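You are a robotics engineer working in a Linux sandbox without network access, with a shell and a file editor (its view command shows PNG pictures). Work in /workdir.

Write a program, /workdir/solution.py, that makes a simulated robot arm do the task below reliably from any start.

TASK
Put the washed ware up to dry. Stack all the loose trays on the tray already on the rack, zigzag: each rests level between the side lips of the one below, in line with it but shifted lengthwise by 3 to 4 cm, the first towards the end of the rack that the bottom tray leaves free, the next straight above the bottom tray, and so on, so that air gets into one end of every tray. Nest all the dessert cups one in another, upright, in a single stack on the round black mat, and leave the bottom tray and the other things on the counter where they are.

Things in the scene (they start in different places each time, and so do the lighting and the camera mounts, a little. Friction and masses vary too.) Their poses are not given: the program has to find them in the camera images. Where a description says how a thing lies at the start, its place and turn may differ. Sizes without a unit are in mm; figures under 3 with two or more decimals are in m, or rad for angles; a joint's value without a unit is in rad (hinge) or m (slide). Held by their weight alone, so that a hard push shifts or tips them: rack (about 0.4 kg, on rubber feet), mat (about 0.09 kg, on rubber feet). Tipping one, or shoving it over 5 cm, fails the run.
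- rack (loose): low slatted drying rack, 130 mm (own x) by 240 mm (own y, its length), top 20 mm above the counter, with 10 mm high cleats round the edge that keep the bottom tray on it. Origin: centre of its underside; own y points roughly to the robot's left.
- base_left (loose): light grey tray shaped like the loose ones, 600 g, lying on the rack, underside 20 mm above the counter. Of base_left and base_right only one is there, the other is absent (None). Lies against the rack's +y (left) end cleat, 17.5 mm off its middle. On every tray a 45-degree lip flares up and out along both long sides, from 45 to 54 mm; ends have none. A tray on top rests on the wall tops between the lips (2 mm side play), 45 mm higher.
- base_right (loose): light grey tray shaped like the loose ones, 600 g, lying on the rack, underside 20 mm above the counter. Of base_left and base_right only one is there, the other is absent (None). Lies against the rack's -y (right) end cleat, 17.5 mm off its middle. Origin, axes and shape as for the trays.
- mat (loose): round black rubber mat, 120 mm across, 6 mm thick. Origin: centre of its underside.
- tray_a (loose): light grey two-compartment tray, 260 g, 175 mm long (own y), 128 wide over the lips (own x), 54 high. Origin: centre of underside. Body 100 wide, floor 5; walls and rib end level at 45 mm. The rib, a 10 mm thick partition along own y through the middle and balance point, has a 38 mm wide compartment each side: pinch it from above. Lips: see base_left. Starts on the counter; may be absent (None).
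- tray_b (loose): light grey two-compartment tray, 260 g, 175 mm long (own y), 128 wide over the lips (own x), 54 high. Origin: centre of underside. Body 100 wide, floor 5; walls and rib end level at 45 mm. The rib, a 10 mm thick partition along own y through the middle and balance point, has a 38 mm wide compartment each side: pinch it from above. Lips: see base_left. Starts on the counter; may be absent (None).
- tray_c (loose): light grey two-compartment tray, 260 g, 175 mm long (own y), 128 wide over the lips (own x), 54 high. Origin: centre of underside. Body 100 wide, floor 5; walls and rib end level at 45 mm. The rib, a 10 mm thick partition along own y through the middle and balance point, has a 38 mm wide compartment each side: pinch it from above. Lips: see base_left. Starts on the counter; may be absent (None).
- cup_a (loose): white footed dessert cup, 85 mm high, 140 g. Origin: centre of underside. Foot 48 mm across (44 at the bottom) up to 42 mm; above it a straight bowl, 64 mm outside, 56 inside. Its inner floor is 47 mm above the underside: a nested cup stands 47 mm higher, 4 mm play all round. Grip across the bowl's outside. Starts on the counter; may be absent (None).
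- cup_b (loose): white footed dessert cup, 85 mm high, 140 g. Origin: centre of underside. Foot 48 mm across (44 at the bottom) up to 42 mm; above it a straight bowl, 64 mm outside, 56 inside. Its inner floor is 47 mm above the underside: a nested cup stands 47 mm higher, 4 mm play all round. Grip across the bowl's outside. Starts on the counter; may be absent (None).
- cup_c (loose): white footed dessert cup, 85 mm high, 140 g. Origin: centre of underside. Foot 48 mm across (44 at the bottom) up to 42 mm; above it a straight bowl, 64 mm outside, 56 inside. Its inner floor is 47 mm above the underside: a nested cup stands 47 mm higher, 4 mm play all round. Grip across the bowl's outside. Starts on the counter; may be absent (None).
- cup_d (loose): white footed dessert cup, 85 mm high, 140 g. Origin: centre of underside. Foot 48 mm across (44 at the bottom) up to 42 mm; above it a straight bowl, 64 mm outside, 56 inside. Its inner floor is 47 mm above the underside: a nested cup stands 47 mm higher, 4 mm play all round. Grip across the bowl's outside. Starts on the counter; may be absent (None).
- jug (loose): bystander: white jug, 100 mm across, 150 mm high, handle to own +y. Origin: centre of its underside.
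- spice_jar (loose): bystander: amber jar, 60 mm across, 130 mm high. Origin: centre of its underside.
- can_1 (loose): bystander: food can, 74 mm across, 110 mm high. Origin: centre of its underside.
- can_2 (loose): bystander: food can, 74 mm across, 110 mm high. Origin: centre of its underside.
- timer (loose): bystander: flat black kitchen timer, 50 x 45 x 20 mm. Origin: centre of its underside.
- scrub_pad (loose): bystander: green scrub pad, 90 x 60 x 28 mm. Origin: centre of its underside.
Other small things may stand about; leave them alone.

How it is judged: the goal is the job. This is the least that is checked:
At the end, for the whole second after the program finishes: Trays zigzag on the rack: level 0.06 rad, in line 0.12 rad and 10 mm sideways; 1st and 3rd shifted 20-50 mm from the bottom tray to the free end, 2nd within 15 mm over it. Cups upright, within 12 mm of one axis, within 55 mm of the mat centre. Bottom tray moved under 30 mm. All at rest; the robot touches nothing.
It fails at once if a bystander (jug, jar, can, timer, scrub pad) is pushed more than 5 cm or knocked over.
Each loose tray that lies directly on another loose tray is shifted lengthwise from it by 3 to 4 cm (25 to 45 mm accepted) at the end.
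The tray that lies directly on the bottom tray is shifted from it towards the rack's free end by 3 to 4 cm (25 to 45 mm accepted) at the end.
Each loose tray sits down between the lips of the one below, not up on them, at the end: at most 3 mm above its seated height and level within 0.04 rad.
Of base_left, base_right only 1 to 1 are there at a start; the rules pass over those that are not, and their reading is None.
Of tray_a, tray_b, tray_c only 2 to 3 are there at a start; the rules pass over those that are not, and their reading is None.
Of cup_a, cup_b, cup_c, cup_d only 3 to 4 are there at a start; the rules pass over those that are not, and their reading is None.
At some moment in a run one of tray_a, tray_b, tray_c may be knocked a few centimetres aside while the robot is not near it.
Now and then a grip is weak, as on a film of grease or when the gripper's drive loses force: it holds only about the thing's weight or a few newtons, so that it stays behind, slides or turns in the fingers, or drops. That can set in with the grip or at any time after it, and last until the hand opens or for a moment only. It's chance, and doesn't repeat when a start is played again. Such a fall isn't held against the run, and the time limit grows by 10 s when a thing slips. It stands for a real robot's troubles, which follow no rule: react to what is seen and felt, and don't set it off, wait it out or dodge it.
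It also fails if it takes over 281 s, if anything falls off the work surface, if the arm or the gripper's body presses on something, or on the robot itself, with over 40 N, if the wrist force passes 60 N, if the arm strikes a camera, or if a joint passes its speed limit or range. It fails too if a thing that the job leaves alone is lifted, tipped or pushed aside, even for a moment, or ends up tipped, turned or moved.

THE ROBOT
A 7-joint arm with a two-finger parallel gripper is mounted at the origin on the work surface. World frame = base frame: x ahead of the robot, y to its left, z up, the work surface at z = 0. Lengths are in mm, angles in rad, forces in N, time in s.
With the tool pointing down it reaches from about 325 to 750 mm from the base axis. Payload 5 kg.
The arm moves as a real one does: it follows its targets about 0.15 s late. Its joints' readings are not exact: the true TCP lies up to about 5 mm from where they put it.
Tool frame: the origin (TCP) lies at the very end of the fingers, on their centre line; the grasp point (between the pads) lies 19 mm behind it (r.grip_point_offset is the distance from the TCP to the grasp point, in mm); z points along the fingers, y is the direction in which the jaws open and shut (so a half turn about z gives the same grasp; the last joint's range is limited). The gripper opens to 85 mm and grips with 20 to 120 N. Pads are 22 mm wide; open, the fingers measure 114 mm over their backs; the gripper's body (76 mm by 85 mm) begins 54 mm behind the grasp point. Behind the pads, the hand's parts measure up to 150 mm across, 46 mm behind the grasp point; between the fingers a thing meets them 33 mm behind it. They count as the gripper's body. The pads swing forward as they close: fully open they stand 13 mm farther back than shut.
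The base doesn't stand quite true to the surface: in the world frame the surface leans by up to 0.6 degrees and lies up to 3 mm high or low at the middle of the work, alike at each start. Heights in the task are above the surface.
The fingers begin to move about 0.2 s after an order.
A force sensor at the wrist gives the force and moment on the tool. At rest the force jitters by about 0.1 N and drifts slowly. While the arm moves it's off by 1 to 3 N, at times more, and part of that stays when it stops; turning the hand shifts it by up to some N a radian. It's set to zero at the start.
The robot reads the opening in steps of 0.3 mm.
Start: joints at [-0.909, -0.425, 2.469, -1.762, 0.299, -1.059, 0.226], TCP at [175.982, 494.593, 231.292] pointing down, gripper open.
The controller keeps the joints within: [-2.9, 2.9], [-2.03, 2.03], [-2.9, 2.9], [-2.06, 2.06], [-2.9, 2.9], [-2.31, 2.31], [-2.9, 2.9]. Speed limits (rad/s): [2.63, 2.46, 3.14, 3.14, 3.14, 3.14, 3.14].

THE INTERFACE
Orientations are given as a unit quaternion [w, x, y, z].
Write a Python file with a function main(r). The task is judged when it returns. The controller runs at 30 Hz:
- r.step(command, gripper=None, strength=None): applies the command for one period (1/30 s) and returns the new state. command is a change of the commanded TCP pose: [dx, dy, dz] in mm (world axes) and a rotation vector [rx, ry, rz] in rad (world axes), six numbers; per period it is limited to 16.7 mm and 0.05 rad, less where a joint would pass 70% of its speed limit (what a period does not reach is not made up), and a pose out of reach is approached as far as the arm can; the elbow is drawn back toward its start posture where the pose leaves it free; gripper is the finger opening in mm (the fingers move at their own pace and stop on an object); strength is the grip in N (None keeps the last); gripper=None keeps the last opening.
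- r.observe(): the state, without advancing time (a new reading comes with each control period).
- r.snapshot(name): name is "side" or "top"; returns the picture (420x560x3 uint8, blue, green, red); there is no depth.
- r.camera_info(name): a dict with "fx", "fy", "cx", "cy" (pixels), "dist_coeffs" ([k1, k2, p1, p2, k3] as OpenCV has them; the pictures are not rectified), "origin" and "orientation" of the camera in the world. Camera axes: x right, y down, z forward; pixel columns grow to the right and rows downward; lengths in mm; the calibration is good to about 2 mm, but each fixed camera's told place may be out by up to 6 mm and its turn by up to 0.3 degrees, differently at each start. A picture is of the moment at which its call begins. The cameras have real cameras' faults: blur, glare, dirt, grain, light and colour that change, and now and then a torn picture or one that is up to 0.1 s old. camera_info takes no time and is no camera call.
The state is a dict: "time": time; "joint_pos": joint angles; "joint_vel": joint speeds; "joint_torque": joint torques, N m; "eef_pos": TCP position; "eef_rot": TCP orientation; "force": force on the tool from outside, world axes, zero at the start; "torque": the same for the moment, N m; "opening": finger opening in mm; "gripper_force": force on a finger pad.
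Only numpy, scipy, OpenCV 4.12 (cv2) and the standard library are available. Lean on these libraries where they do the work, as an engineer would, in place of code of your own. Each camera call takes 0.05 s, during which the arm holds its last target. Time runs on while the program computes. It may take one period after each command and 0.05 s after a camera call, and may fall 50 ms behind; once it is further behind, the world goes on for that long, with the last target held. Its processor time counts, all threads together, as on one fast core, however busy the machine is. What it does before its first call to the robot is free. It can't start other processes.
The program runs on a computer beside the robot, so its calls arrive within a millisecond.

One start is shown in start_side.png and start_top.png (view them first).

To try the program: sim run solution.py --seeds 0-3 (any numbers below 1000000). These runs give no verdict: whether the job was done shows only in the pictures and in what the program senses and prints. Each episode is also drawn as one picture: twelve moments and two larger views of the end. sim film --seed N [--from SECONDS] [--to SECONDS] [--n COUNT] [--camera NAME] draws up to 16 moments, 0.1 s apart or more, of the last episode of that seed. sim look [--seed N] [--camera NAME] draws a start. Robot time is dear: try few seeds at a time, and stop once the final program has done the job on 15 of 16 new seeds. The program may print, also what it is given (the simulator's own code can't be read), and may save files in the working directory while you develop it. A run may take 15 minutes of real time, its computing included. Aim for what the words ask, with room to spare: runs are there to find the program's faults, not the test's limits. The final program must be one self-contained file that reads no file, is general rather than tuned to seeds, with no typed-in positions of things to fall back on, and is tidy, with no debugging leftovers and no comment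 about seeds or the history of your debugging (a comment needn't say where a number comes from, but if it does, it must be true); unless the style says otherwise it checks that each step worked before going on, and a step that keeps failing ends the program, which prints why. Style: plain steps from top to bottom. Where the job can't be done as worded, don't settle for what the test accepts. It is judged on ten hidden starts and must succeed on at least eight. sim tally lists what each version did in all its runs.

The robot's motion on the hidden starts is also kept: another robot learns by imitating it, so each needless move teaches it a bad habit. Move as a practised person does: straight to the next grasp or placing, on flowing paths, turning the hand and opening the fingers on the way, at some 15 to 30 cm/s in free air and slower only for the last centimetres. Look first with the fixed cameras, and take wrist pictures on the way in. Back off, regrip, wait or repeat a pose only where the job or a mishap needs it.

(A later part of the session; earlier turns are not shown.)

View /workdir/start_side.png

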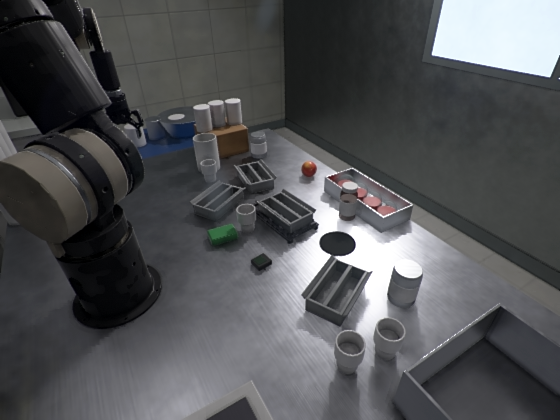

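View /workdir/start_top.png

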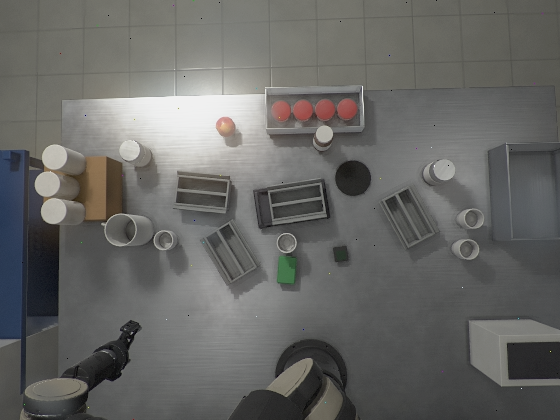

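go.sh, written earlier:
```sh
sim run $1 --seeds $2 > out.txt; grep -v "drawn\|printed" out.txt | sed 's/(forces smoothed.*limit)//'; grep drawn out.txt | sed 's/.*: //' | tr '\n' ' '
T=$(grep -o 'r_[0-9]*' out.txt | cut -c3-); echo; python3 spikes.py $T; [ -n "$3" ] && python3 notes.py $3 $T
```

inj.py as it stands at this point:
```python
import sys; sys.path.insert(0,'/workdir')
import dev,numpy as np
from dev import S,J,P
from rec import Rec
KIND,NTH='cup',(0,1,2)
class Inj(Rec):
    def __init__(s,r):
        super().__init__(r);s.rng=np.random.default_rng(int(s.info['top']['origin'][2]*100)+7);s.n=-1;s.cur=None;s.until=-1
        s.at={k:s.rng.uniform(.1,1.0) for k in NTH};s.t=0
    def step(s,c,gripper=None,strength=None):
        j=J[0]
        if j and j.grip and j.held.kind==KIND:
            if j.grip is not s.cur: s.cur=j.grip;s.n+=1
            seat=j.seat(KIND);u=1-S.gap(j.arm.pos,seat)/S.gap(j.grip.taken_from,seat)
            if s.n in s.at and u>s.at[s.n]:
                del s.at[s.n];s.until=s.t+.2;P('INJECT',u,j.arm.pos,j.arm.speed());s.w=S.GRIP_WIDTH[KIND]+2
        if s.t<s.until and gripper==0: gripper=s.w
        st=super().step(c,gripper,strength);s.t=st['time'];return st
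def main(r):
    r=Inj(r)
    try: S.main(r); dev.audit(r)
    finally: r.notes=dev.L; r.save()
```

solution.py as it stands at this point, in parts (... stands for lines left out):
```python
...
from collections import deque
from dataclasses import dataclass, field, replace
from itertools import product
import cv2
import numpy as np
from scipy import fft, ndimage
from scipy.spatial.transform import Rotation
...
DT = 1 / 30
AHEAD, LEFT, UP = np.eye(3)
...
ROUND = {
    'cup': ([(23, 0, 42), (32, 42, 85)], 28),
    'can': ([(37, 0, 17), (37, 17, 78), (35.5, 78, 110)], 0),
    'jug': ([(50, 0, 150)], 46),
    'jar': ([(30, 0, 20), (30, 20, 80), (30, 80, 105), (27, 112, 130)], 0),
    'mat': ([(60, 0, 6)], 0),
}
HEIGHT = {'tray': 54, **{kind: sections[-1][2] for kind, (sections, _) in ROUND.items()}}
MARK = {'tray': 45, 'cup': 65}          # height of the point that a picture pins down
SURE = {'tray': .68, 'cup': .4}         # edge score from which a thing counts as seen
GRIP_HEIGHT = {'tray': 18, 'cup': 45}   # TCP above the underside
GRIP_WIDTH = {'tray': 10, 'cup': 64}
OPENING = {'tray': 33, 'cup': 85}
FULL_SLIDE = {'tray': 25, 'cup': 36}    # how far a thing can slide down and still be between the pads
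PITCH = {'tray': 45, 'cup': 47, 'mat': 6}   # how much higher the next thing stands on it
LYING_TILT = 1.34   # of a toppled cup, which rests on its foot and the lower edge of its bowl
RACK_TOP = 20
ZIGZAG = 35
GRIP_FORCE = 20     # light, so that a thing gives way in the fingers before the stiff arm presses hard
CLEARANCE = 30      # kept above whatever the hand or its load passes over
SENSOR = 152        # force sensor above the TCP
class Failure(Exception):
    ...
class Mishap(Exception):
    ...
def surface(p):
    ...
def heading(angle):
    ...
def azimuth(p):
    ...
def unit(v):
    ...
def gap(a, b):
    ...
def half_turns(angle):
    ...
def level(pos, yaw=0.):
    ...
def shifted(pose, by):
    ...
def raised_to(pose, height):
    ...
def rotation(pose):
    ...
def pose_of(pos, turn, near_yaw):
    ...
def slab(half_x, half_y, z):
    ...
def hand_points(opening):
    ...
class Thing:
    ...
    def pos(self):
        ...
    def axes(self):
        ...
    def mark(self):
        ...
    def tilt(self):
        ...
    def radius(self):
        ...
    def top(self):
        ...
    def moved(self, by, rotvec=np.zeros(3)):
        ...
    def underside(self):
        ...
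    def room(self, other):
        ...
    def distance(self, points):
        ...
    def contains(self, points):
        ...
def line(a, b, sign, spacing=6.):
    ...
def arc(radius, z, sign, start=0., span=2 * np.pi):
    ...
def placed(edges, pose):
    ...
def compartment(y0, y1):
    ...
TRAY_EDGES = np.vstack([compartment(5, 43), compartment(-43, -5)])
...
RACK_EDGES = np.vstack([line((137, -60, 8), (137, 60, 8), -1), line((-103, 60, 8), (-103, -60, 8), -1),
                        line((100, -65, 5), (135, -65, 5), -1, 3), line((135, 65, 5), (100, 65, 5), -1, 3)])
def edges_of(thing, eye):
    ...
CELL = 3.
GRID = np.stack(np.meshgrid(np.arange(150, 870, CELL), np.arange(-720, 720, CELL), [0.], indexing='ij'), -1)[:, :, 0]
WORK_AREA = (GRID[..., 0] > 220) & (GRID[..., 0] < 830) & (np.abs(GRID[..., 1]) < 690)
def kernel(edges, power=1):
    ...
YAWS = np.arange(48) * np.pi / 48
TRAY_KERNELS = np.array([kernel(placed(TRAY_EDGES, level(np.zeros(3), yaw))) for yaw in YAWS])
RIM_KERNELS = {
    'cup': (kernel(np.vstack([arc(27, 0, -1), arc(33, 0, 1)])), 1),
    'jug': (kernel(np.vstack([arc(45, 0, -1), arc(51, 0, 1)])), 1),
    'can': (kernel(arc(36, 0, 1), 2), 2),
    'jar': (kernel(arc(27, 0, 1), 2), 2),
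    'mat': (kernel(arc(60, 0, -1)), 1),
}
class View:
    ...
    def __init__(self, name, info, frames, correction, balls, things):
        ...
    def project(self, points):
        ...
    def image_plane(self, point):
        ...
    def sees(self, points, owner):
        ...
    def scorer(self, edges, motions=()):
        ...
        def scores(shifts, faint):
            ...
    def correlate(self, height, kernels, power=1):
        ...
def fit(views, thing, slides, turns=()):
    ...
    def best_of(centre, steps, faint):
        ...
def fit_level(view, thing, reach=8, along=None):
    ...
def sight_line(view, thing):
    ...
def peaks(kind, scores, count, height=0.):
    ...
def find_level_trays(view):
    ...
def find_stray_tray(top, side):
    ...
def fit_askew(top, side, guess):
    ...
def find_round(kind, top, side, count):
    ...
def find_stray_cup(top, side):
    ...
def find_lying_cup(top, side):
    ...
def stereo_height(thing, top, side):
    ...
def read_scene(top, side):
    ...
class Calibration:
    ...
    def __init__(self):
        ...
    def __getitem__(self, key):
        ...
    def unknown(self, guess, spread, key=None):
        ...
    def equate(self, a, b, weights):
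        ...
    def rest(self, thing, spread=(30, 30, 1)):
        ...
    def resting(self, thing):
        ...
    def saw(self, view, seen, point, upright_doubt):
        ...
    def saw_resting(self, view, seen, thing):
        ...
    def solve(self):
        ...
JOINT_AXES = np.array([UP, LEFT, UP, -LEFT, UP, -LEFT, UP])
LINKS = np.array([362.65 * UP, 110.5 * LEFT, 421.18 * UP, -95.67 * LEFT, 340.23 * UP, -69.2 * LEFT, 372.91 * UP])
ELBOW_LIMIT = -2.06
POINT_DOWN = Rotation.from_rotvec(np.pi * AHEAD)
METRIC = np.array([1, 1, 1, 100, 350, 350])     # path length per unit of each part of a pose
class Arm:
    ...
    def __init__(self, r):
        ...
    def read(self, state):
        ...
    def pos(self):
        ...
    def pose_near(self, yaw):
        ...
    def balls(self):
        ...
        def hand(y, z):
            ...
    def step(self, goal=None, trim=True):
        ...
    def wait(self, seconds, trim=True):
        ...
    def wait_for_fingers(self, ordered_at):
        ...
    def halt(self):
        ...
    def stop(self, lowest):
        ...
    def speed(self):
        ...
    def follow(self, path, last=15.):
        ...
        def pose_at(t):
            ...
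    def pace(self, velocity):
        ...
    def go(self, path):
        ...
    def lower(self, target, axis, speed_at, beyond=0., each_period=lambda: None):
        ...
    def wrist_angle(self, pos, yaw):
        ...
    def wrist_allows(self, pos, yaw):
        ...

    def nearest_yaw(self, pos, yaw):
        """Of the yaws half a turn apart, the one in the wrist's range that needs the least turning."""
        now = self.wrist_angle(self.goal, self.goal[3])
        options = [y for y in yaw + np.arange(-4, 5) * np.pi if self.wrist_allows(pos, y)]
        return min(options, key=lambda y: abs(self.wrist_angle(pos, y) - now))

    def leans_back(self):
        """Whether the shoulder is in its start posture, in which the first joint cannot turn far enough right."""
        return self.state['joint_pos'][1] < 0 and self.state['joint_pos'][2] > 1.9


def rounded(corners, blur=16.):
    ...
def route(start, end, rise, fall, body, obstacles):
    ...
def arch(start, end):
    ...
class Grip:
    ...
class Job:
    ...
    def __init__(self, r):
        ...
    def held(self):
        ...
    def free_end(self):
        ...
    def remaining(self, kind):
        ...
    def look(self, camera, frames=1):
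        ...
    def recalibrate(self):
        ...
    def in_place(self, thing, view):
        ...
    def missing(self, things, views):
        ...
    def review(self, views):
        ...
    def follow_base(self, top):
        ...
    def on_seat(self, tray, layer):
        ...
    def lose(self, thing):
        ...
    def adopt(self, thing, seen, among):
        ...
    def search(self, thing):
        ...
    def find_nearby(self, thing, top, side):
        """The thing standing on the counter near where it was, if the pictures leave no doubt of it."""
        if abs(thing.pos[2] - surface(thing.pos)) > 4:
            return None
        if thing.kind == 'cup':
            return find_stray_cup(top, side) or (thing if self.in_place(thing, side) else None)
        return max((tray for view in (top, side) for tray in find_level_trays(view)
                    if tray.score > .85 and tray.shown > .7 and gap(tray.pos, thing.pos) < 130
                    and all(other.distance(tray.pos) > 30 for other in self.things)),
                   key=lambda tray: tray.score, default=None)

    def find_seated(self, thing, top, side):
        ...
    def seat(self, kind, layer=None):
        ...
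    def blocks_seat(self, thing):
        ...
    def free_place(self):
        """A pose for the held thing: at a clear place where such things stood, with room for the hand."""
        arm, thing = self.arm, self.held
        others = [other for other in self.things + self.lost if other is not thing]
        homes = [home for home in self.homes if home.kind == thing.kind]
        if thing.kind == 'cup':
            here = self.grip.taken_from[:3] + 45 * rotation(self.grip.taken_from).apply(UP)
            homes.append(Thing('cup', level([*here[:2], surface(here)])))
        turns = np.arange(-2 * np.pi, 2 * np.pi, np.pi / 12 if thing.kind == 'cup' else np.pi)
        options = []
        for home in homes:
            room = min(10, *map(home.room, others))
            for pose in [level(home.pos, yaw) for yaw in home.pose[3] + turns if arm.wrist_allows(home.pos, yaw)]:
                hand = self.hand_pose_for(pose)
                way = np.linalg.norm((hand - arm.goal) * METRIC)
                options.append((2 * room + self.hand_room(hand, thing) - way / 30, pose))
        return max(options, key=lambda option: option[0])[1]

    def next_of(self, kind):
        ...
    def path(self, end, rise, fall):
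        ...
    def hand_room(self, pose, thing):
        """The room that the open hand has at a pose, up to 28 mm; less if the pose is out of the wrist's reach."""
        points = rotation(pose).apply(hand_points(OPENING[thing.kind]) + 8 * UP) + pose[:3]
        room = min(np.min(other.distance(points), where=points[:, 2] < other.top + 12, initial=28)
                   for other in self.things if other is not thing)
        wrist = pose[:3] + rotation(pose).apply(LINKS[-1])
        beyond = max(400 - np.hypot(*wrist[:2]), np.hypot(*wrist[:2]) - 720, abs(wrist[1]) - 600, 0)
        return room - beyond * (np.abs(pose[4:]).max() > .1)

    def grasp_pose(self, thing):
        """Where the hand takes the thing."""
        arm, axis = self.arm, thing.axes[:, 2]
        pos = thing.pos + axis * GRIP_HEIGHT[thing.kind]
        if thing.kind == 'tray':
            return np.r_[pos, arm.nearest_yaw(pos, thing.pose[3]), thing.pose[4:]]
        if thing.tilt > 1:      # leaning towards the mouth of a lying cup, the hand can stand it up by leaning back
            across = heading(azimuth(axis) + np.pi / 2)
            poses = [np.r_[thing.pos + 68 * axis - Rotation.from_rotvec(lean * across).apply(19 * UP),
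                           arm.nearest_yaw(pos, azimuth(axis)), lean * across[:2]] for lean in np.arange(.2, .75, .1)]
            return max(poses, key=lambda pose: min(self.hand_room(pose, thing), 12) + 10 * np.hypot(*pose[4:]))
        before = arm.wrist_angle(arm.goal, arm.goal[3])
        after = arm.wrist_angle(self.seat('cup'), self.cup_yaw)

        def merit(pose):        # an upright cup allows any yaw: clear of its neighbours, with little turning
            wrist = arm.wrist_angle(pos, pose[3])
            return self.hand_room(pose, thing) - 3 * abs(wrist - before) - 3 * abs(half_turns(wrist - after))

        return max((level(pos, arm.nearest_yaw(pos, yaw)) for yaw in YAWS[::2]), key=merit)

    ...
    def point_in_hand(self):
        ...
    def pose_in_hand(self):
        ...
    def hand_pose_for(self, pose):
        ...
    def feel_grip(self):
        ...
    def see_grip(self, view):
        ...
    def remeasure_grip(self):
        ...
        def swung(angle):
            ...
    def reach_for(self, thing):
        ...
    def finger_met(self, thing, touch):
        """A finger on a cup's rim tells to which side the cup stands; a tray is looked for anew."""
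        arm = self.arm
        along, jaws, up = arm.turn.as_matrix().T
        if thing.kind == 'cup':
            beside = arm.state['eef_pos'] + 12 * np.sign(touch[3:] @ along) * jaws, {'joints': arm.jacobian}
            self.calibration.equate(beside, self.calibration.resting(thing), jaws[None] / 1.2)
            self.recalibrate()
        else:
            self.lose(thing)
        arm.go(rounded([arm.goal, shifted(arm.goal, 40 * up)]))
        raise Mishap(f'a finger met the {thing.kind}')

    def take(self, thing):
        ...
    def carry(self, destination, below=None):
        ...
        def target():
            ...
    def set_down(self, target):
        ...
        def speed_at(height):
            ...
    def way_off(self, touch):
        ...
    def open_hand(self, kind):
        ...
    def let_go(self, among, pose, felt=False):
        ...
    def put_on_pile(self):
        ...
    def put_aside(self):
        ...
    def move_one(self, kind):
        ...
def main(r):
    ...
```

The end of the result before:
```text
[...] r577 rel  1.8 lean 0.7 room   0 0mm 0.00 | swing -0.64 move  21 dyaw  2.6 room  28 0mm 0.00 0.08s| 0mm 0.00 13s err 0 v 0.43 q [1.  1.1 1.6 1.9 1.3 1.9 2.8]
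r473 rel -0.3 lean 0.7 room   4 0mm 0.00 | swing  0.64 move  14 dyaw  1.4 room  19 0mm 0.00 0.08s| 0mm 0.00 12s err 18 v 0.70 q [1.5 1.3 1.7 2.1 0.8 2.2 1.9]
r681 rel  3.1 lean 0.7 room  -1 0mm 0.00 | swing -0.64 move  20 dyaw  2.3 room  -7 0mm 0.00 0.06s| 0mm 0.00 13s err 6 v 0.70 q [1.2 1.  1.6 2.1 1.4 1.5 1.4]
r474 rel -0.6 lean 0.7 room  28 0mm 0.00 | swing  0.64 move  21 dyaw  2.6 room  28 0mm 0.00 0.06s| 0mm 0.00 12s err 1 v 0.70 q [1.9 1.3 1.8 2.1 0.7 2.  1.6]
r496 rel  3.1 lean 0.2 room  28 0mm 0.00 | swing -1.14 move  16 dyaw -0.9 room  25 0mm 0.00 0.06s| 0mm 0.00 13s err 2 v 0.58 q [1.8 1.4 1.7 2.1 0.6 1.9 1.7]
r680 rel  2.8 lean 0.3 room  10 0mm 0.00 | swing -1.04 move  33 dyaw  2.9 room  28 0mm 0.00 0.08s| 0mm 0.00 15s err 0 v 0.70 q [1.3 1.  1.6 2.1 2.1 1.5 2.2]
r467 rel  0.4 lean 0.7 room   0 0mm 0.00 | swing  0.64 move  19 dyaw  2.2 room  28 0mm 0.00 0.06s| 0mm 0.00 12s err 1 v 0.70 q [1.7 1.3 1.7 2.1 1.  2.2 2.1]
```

```bash
cd /workdir && python3 - <<'E'
s=open('solution.py').read()
def rep(a,b,n=1):
    global s
    assert s.count(a)==n,(a,s.count(a)); s=s.replace(a,b)
def between(a,b,new):
    global s
    i=s.index(a);j=s.index(b,i);s=s[:i]+new+s[j:]
between('        wrist = pose[:3] + rotation(pose).apply(LINKS[-1])','    def grasp_pose(','''        return room - self.arm.strain(pose)

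''')
rep("up to 28 mm; less if the pose is out of the wrist's reach.","up to 28 mm; less if the pose strains the arm.")
rep('''    def leans_back(self):''','''    def strain(self, pose):
        """Roughly how far a leaning hand takes the wrist out of its easy range."""
        if np.hypot(*pose[4:]) < .1:
            return 0.
        x, y, _ = pose[:3] + rotation(pose).apply(LINKS[-1])
        return max(350 - np.hypot(x, y), np.hypot(x, y) - 720, abs(y) - 600,
                   100 * (abs(self.wrist_angle(pose, pose[3])) - 1.6), 0)

    def leans_back(self):''')
rep('''            poses = [np.r_[thing.pos + 68 * axis - Rotation.from_rotvec(lean * across).apply(19 * UP),
                           arm.nearest_yaw(pos, azimuth(axis)), lean * across[:2]] for lean in np.arange(.2, .75, .1)]
''','''            yaw = min(azimuth(axis) + np.arange(-2, 3) * np.pi, key=lambda y: abs(arm.wrist_angle(pos, y)))
            poses = [np.r_[thing.pos + 68 * axis - Rotation.from_rotvec(lean * across).apply(19 * UP),
                           yaw, lean * across[:2]] for lean in np.arange(.2, .75, .1)]
''')
rep('''        if thing.kind == 'cup':
            beside = arm''','''        if thing.kind == 'cup' and not thing.tilt:
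            beside = arm''')
rep("to which side the cup stands; a tray is looked for anew.","to which side the cup stands; anything else is looked for anew.")
open('solution.py','w').write(s)
d=open('inj.py').read()
d=d.replace("KIND,NTH='cup',(0,1,2)","KIND,NTH='cup',(0,1,2)").replace("if j and j.grip and j.held.kind==KIND:","if j and j.grip and j.held.kind==KIND and abs(j.grip.swing)<.4 and not getattr(s,'done',0):").replace("    def step(s,c,gripper=None,strength=None):\n        j=J[0]\n","    def step(s,c,gripper=None,strength=None):\n        j=J[0]\n        if j and any(t.tilt>1 for t in j.things): s.done=1\n")
open('inj.py','w').write(d)
E
OMP_NUM_THREADS=1 python3 surr2.py | grep -v "0mm 0.00 | .* 0mm 0.00 0.*| 0mm" ; rm -f data/r_*.p[0-9]*; bash go.sh inj.py 6-9 x | grep -v "lower None\|took\|see_grip"
```

```text
r582 rel  2.1 lean 0.7 room   0 0mm 0.00 | swing  0.64 move 349 dyaw -2.7 room  28 25mm 0.01 0.08s| 0mm 0.00 15s err 25 v 0.65 q [1.  1.1 1.6 2.1 2.9 1.5 2.9]
r642 rel -0.3 lean 0.2 room  -7 0mm 0.00 | swing  1.14 move  12 dyaw  0.7 room  28 60mm 0.11 0.08s| 0mm 0.00 17s err 74 v 0.70 q [1.1 1.9 1.7 2.1 2.2 1.7 2.9]
r584 rel -3.0 lean 0.6 room   0 0mm 0.00 | swing -0.74 move  21 dyaw  2.1 room  28 1mm 0.00 0.09s| 0mm 0.00 14s err 94 v 0.70 q [2.1 1.4 1.7 2.1 2.1 1.4 2.9]
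r629 rel -0.5 lean 0.2 room  28 0mm 0.00 | swing  1.14 move  17 dyaw  1.0 room  28 33mm 0.09 0.08s| 0mm 0.00 16s err 47 v 0.70 q [1.2 1.6 1.6 2.1 2.2 1.6 2.9]
r586 rel  3.0 lean 0.7 room  14 25mm 0.01 | swing -0.64 move  20 dyaw  2.4 room  28 0mm 0.00 0.06s| 0mm 0.00 17s err 45 v 0.70 q [2.1 1.1 1.7 2.1 1.2 1.4 1.9]
r448 rel -0.9 lean 0.3 room  15 0mm 0.00 | swing  1.04 move  26 dyaw  1.8 room  28 0mm 0.01 0.07s| 0mm 0.00 12s err 5 v 0.70 q [1.6 0.9 1.6 2.1 1.2 1.5 2.8]
seed 6: ran (82.03 s, 0.9 s of it while the program computed)
  peaks : {'wrist_N': 19.84, 'joint_speed': 0.67}
    9.2 s: the cup slipped out of the fingers
    25.1 s: the cup shifted in the fingers
    Done: 4 cups nested, 2 trays stacked.
    AUDIT (0 0.0 0.000 s0.00 v0.00) (35 0.0 -0.007 s0.98 v0.24) (-2 -0.6 0.004 s0.97 v1.00) cups [-0.1  0.7  6. ] [-1.9  0.8 53. ] [-2.7  1.7 99.9] [ -2.4   1.9 146.7] [0.3 0.1 0. ] 0.89
    saved data/r_134660
seed 7: ran (70.43 s, 0.94 s of it while the program computed)
  peaks : {'wrist_N': 18.24, 'joint_speed': 0.69}
    8.5 s: the cup slipped out of the fingers
    18.8 s: the cup slipped out of the fingers
    Done: 3 cups nested, 2 trays stacked.
    AUDIT (0 0.0 0.000 s0.00 v0.00) (37 0.1 -0.004 s0.98 v0.24) (1 0.1 -0.004 s0.99 v1.00) cups [0.2 4.2 6.1] [ 2.7  6.2 53.2] [  3.7   5.9 100.3] [ 0.2 -0.6  0. ] 0.82
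    saved data/r_135686
seed 8: ran (100.85 s, 1.07 s of it while the program computed)
  peaks : {'wrist_N': 56.78, 'joint_speed': 0.7}
    7.7 s: the cup slipped out of the fingers
    11.8 s: the cup slipped out of the fingers
    40.0 s: the cup would not go down
    78.5 s: the tray slipped out of the fingers
    Done: 4 cups nested, 2 trays stacked.
    AUDIT (0 0.0 0.000 s0.00 v0.00) (37 1.4 -0.020 s0.98 v0.24) (-1 -1.0 0.000 s0.97 v1.00) cups [ 0.  -1.   6.4] [ 0.5 -0.  53.5] [  0.4  -0.7 100.7] [  0.2  -1.7 147.9] [0.6 0.8 0. ] 0.76
    saved data/r_138276
seed 9: ran (247.6 s, 3.95 s of it while the program computed)
  peaks : {'wrist_N': 17.52, 'joint_speed': 0.7}
    8.6 s: the cup slipped out of the fingers
    18.1 s: the cup slipped out of the fingers
    28.2 s: the cup slipped out of the fingers
    66.3 s: the fingers did not close on the cup
    91.3 s: the fingers did not close on the cup
    109.4 s: the fingers did not close on the cup
    127.6 s: the fingers did not close on the cup
    145.7 s: the fingers did not close on the cup
    163.8 s: the fingers did not close on the cup
    181.9 s: the fingers did not close on the cup
    200.0 s: the fingers did not close on the cup
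    218.1 s: the fingers did not close on the cup
    236.2 s: the fingers did not close on the cup
    Stopped: too many mishaps, the last: the fingers did not close on the cup.
    AUDIT (-0 -0.2 0.000 s0.98 v1.00) cups [-3.1 -0.5  6.3] [-3.7 -0.3 53.3] [0.2 0.2 0. ] 0.78
    saved data/r_136542
4 run
/workdir/pics/film_47_6.png /workdir/pics/film_47_7.png /workdir/pics/film_47_8.png /workdir/pics/film_47_9.png 
134660: 7.1:24N/0.65(v2) 8.8:2N/0.29(v293) 16.4:11N/0.35(v5) 20.0:8N/0.29(v5) 24.1:28N/0.73(v1) 29.4:11N/0.36(v7) 31.3:2N/0.40(v119) 32.0:1N/0.47(v155) 32.7:1N/0.46(v75) 33.4:7N/0.48(v36) 34.2:4N/0.93(v6) 34.9:2N/0.61(v94) 35.6:2N/0.54(v27) 36.3:2N/0.57(v8) 37.0:2N/0.53(v23) 37.8:2N/0.53(v8) 38.5:12N/0.63(v7) 39.2:2N/0.41(v2) 39.9:2N/0.33(v96) 42.7:18N/0.85(v4) 46.7:13N/0.54(v5) 51.6:13N/0.71(v5) 56.8:15N/0.49(v4) 62.6:11N/0.45(v1) 66.7:4N/0.33(v3) 71.0:5N/0.32(v2) 
135686: 6.7:14N/0.65(v6) 16.1:13N/0.48(v3) 26.2:25N/0.77(v1) 30.1:13N/0.42(v4) 31.9:2N/0.29(v60) 32.7:1N/0.40(v69) 33.4:2N/0.48(v66) 34.1:1N/0.45(v70) 34.8:1N/0.45(v43) 35.9:3N/0.70(v1) 36.6:2N/0.59(v50) 37.3:2N/0.52(v19) 38.0:2N/0.60(v19) 38.7:20N/0.82(v34) 39.5:12N/0.56(v7) 40.2:1N/0.45(v88) 40.9:1N/0.24(v32) 43.2:16N/0.73(v4) 47.0:10N/0.48(v4) 52.6:5N/0.28(v6) 60.4:11N/0.39(v1) 64.3:2N/0.50(v1) 
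138276: 6.5:16N/0.76(v6) 10.2:20N/0.84(v2) 19.8:25N/0.88(v2) 23.9:17N/0.65(v5) 26.4:4N/0.29(v304) 28.4:3N/0.27(v11) 29.1:3N/0.36(v165) 29.8:2N/0.56(v92) 30.6:4N/0.88(v109) 31.3:6N/1.07(v27) 32.0:22N/2.74(v54) 32.7:35N/4.87(v43) 33.5:3N/0.85(v24) 34.2:47N/6.69(v14) 34.9:3N/0.86(v29) 35.6:59N/8.56(v14) 36.4:3N/0.88(v19) 37.1:36N/5.05(v22) 37.8:59N/8.74(v6) 38.5:3N/0.85(v39) 39.2:57N/8.44(v16) 40.0:4N/0.92(v48) 40.7:4N/0.91(v79) 41.4:3N/0.86(v52) 42.1:57N/8.11(v12) 42.8:3N/0.85(v29) 43.6:59N/8.61(v10) 44.3:4N/0.68(v47) 45.0:2N/0.60(v229) 45.7:2N/0.48(v15) 48.6:21N/0.79(v3) 52.0:22N/0.59(v5) 56.1:12N/0.45(v4) 60.2:11N/0.31(v5) 66.1:7N/0.73(v7) 72.2:12N/0.20(v4) 77.4:12N/0.52(v2) 81.3:12N/0.46(v1) 85.2:7N/0.20(v3) 90.2:8N/0.54(v5) 94.1:2N/0.26(v4) 
136542: 7.0:10N/0.43(v2) 16.4:15N/1.20(v3) 26.1:22N/0.69(v2) 37.6:4N/0.26(v275) 39.7:7N/0.41(v15) 40.4:3N/0.25(v103) 41.1:3N/0.25(v32) 41.8:3N/0.56(v151) 42.5:3N/0.69(v204) 43.2:3N/0.84(v117) 43.9:2N/0.85(v64) 44.7:13N/1.35(v8) 45.4:2N/0.69(v6) 46.3:2N/0.66(v5) 47.0:2N/0.61(v124) 47.7:1N/0.41(v203) 53.8:23N/0.62(v2) 58.9:19N/0.84(v7) 79.8:23N/0.73(v1) 83.8:14N/0.63(v4) 102.7:3N/0.26(v262) 120.8:4N/0.26(v261) 138.9:3N/0.26(v262) 157.0:3N/0.27(v259) 175.2:4N/0.25(v263) 193.2:3N/0.26(v260) 211.3:4N/0.25(v261) 229.4:3N/0.25(v264) 
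134660 16.6 z46 op 62.916 62.034 [19.2 22.3 22.3 22.3 21.2 32.2 32.2 32.2 32.2 32.2 32.2 32.2 32.2 32.2 32.2 32.2] [11.  -1.2 -1.2 -1.4 -0.1 -1.4 -1.8 -1.7 -2.3 -1.9 -2.1 -1.8]
134660 24.7 z50 op 62.034 62.034 [32.9 32.9 32.9 32.9 29.3 28.4 28.1 28.  28.  28.  28.  28.  28.  28.  28.  28. ] [-1.4 -1.6 -1.8 -1.8 -2.5 -2.5 -2.1 -2.3 -2.2 -2.1 -2.4 -1.3]
138276 6.8 z48 op 62.034 62.327999999999996 [21.3 21.5 22.8 22.8 11.3  7.4  6.6  6.3  5.9  5.4  4.7  4.1  3.5  4.   5.4  5.7] [ 8.9 10.7 -0.1 -1.1 -1.  -1.1 -1.  -0.9 -1.2 -0.9 -1.  -1.2]
138276 77.8 z23 op 9.701999999999998 0.882 [20.7 20.5 20.2 19.8 16.8 14.7 13.5 12.  10.3  8.2  5.2  0.   0.   0.   0.   0. ] [-0.7 -1.7 -1.9 -2.3 -2.4 -2.1 -2.1 -2.2 -2.8 -2.2 -1.5 -0.4]
== 134660
0.0 REACH cup [ 347.8 -388.6    1.4] [0.0, 0.0, 0.0]
8.5 INJECT 0.33 [ 459.2 -220.8  130.5] 295.19
8.7 LOSE cup [ 487.4 -157.8   10. ]
9.2 SEARCH
12.2 ADOPT True cup [ 516.7 -121.    24.1] [-0.01, -1.24, 0.52] 0.63
12.2 REACH cup [510.1 441.5   1.1] [0.0, 0.0, 0.0]
20.0 lower [-1.5  0.1  5.3] [-0.1 -0.   0.1]
20.4 REACH cup [444.6   3.2   0.9] [0.0, 0.0, 0.0]
24.2 LOSE tray [ 403.5 -175.6    1.4]
25.1 REMEASURE [  0.7  -0.  -48.2] 0.00 4.00
29.4 lower [-1.5 -0.1  8.7] [ 0.   0.  -2.8]
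29.8 REACH cup [ 516.6 -120.7   26. ] [-0.01, -1.24, 0.52]
34.0 ASIDE
38.7 lower [-0.1  0.7 10.7] [ 0.1 -0.3 -0.9]
39.1 REACH cup [533.7 -80.7   1.7] [-1.05, 0.0, 0.0]
46.7 lower [-1.2 -0.6 12.2] [ 0.2  0.1 -0.1]
47.1 REACH cup [ 494.5 -352.1    2.1] [0.0, 0.0, 0.0]
56.8 lower [-1.  -0.8 12.3] [ 0.2 -0.1 -0.6]
57.2 SEARCH
57.2 ADOPT True tray [ 405.  -135.6    1.3] [2.63, 0.0, 0.0] 0.98
57.2 REACH tray [ 405.  -135.6    1.3] [2.63, 0.0, 0.0]
66.6 lower [-1.   0.5  5.4] [-0.1  0.1  1.3]
67.0 REACH tray [ 672.  -236.2    2.4] [2.23, 0.0, 0.0]
75.0 lower [-1.2 -0.4  5.7] [0.1 0.1 0.6]
== 135686
0.0 REACH cup [ 531.5 -360.1    2.2] [0.0, 0.0, 0.0]
7.8 INJECT 0.63 [ 571.8 -294.8  103.7] 112.49
8.1 LOSE cup [ 593.8 -260.3   10. ]
8.5 SEARCH
12.0 ADOPT False cup [ 597.1 -252.1    8.3] [2.36, 0.0, 0.0] 0.90
12.0 REACH cup [514.7 466.6   0.1] [0.0, 0.0, 0.0]
18.1 INJECT 0.51 [559.5 100.2 159.8] 299.82
18.3 LOSE cup [567.  31.  10.]
18.8 SEARCH
21.9 ADOPT True cup [ 570.6 -130.8   24.2] [-0.08, 0.25, -1.32] 0.68
21.9 REACH cup [ 365.6 -295.6    1.5] [0.0, 0.0, 0.0]
30.1 lower [-0.6  0.8 12.1] [ 0.  -0.1  0.7]
30.6 REACH cup [ 570.6 -130.7   24.2] [-0.08, 0.25, -1.32]
35.6 LOSE tray [581.6 323.4   1.4]
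35.6 ASIDE
39.3 lower [-2.2  4.3 20.6] [-0.4 -0.8  6.6]
39.8 REACH cup [ 527.2 -139.6    1.8] [1.83, 0.0, 0.0]
47.0 lower [-1.2  0.2 11.7] [ 0.1 -0.   0.2]
47.4 SEARCH
47.4 ADOPT True tray [536.4 300.2   1.2] [2.35, 0.0, 0.0] 0.99
47.4 REACH tray [536.4 300.2   1.2] [2.35, 0.0, 0.0]
56.0 lower [-1.  -0.4  5.1] [ 0.  -0.   0.5]
56.4 REACH tray [339.8 367.9   0.6] [1.01, 0.0, 0.0]
64.2 lower [-0.5  0.3  5.1] [ 0.1 -0.6  1. ]
== 138276
0.0 REACH cup [ 500.6 -307.     2.1] [0.0, 0.0, 0.0]
7.2 LOSE cup [ 500.6 -307.     2.1]
7.7 SEARCH
7.7 ADOPT True cup [ 500.6 -307.     2.1] [0.0, 0.0, 0.0] 0.81
7.7 REACH cup [ 500.6 -307.     2.1] [0.0, 0.0, 0.0]
11.1 INJECT 0.26 [ 529.1 -326.4  113.7] 230.47
11.4 LOSE cup [ 580.3 -338.9   10. ]
11.8 SEARCH
15.4 ADOPT True cup [ 645.2 -304.1   25. ] [0.06, -0.88, 1.01] 0.74
15.4 REACH cup [481.8  45.2   1.3] [0.0, 0.0, 0.0]
19.8 LOSE tray [ 355.4 -373.3    1.5]
23.9 lower [-1.3  1.7 17.6] [-0.  -0.   1.3]
24.4 REACH cup [ 645.6 -303.7   25. ] [0.06, -0.88, 1.01]
28.3 ASIDE
32.6 lower [-2.7  1.2 10.9] [42.1 -6.6 10.6]
34.2 lower [ 0.1  1.4 10. ] [43.2 -8.  10.6]
36.0 lower [-1.4  0.5  7.7] [44.2 -7.8 10.2]
37.6 lower [-1.6  0.3  7. ] [45.1 -7.7 10. ]
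39.4 lower [-2.   0.1  6.8] [46.2 -7.6 10. ]
40.0 ASIDE
42.2 lower [-0.7  2.2 16.7] [43.5 -7.2  9.8]
44.0 lower [-1.6  0.2  6.5] [43.8 -7.9  7.9]
44.4 REACH cup [ 541.  -311.5    2.1] [-1.31, 0.0, 0.0]
52.0 lower [-0.9  0.4 17.6] [0.2 0.3 0.7]
52.5 REACH cup [ 468.3 -533.7    2.7] [0.0, 0.0, 0.0]
60.2 lower [ 0.2  0.4 10.5] [ 0.1 -0.   0.3]
60.6 REACH cup [536.5 467.8   1.2] [0.0, 0.0, 0.0]
72.2 lower [-0.2  0.3 11.2] [ 0.1 -0.3  0.2]
72.6 SEARCH
72.6 ADOPT True tray [ 361.2 -298.8    1.3] [1.6, 0.0, 0.0] 0.98
72.6 REACH tray [ 361.2 -298.8    1.3] [1.6, 0.0, 0.0]
78.0 LOSE tray [ 361.2 -298.8    1.3]
78.5 SEARCH
78.5 ADOPT True tray [ 360.2 -297.6    1.3] [1.59, 0.0, 0.0] 0.92
78.5 REACH tray [ 360.2 -297.6    1.3] [1.59, 0.0, 0.0]
85.1 lower [-1.6  0.1  7.8] [ 0.1 -0.   0.4]
85.5 REACH tray [631.9 172.8   0.9] [0.94, 0.0, 0.0]
94.1 lower [-0.6  0.7  3.9] [ 0.1  0.  -0.7]
== 136542
0.0 REACH cup [ 564.4 -423.9    2.5] [0.0, 0.0, 0.0]
7.9 INJECT 0.20 [ 563.9 -395.1  106.5] 263.69
8.1 LOSE cup [ 561.2 -340.5   10. ]
8.6 SEARCH
11.8 ADOPT True cup [ 563.8 -321.     2.2] [0.0, 0.0, 0.0] 0.88
11.8 REACH cup [ 563.8 -321.     2.2] [0.0, 0.0, 0.0]
17.4 INJECT 0.73 [ 560.8 -291.2   99.8] 70.45
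17.6 LOSE cup [ 558.6 -278.3   10. ]
18.1 SEARCH
21.5 ADOPT False cup [ 556.4 -276.2    8.2] [2.35, 0.0, 0.0] 0.85
21.5 REACH cup [442.5 -74.4   0.8] [0.0, 0.0, 0.0]
27.6 INJECT 0.75 [ 527.8 -225.7  172. ] 128.24
27.8 LOSE cup [ 547.6 -262.1   10. ]
28.2 SEARCH
31.7 LOSE cup [ 556.6 -276.3    8.2]
31.7 ADOPT True cup [ 663.6 -390.4   25.4] [0.07, 0.88, 1.01] 0.65
31.7 SEARCH
34.5 ADOPT True cup [ 573.5 -311.6   24.9] [0.1, 0.71, 1.14] 0.54
34.5 REACH cup [ 573.5 -311.6   24.9] [0.1, 0.71, 1.14]
39.7 ASIDE
45.2 lower [ 0.  -2.1  9.4] [-0.1  1.3  3.9]
45.6 LOSE tray [ 400.  -275.2    1.7]
45.6 LOSE cup [443.6 -70.8   0.8]
45.6 SEARCH
49.9 ADOPT True cup [431.1 -71.8   1.3] [0.0, 0.0, 0.0] 0.88
49.9 REACH cup [465.5 503.1   0.4] [0.0, 0.0, 0.0]
59.0 lower [-3.7  1.5 17. ] [-0.2 -0.1  1. ]
59.4 REACH cup [ 663.4 -390.2   25.4] [0.07, 0.88, 1.01]
66.3 LOSE cup [ 663.4 -390.2   25.4]
66.3 SEARCH
74.9 ADOPT True cup [ 664.5 -390.1   25.4] [0.06, 0.89, 1.0] 0.64
74.9 REACH cup [431.6 -72.5   0.8] [0.0, 0.0, 0.0]
83.8 lower [-2.1  0.8 15.2] [ 0.1 -0.2  0.4]
84.2 REACH cup [ 664.2 -390.1   25.3] [0.06, 0.89, 1.0]
91.3 LOSE cup [ 664.2 -390.1   25.3]
91.3 SEARCH
99.9 ADOPT True cup [ 664.5 -390.2   25.4] [0.07, 0.88, 1.01] 0.65
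99.9 REACH cup [ 664.5 -390.2   25.4] [0.07, 0.88, 1.01]
109.4 LOSE cup [ 664.5 -390.2   25.4]
109.4 SEARCH
118.1 ADOPT True cup [ 664.2 -390.2   25.4] [0.08, 0.87, 1.02] 0.65
118.1 REACH cup [ 664.2 -390.2   25.4] [0.08, 0.87, 1.02]
127.6 LOSE cup [ 664.2 -390.2   25.4]
127.6 SEARCH
136.2 ADOPT True cup [ 664.8 -389.1   25.4] [0.05, 0.9, 1.0] 0.65
136.2 REACH cup [ 664.8 -389.1   25.4] [0.05, 0.9, 1.0]
145.7 LOSE cup [ 664.8 -389.1   25.4]
145.7 SEARCH
154.3 ADOPT True cup [ 664.7 -390.7   25.4] [-0.06, 0.87, 1.02] 0.65
154.3 REACH cup [ 664.7 -390.7   25.4] [-0.06, 0.87, 1.02]
163.8 LOSE cup [ 664.7 -390.7   25.4]
163.8 SEARCH
172.4 ADOPT True cup [ 664.4 -390.1   25.4] [0.06, 0.89, 1.0] 0.64
172.4 REACH cup [ 664.4 -390.1   25.4] [0.06, 0.89, 1.0]
181.9 LOSE cup [ 664.4 -390.1   25.4]
181.9 SEARCH
190.5 ADOPT True cup [ 664.3 -390.1   25.4] [0.06, 0.89, 1.01] 0.65
190.5 REACH cup [ 664.3 -390.1   25.4] [0.06, 0.89, 1.01]
200.0 LOSE cup [ 664.3 -390.1   25.4]
200.0 SEARCH
208.6 ADOPT True cup [ 664.5 -389.8   25.4] [0.06, 0.89, 1.0] 0.65
208.6 REACH cup [ 664.5 -389.8   25.4] [0.06, 0.89, 1.0]
218.1 LOSE cup [ 664.5 -389.8   25.4]
218.1 SEARCH
226.7 ADOPT True cup [ 664.8 -389.2   25.4] [0.06, 0.89, 1.0] 0.65
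226.7 REACH cup [ 664.8 -389.2   25.4] [0.06, 0.89, 1.0]
236.2 LOSE cup [ 664.8 -389.2   25.4]
```

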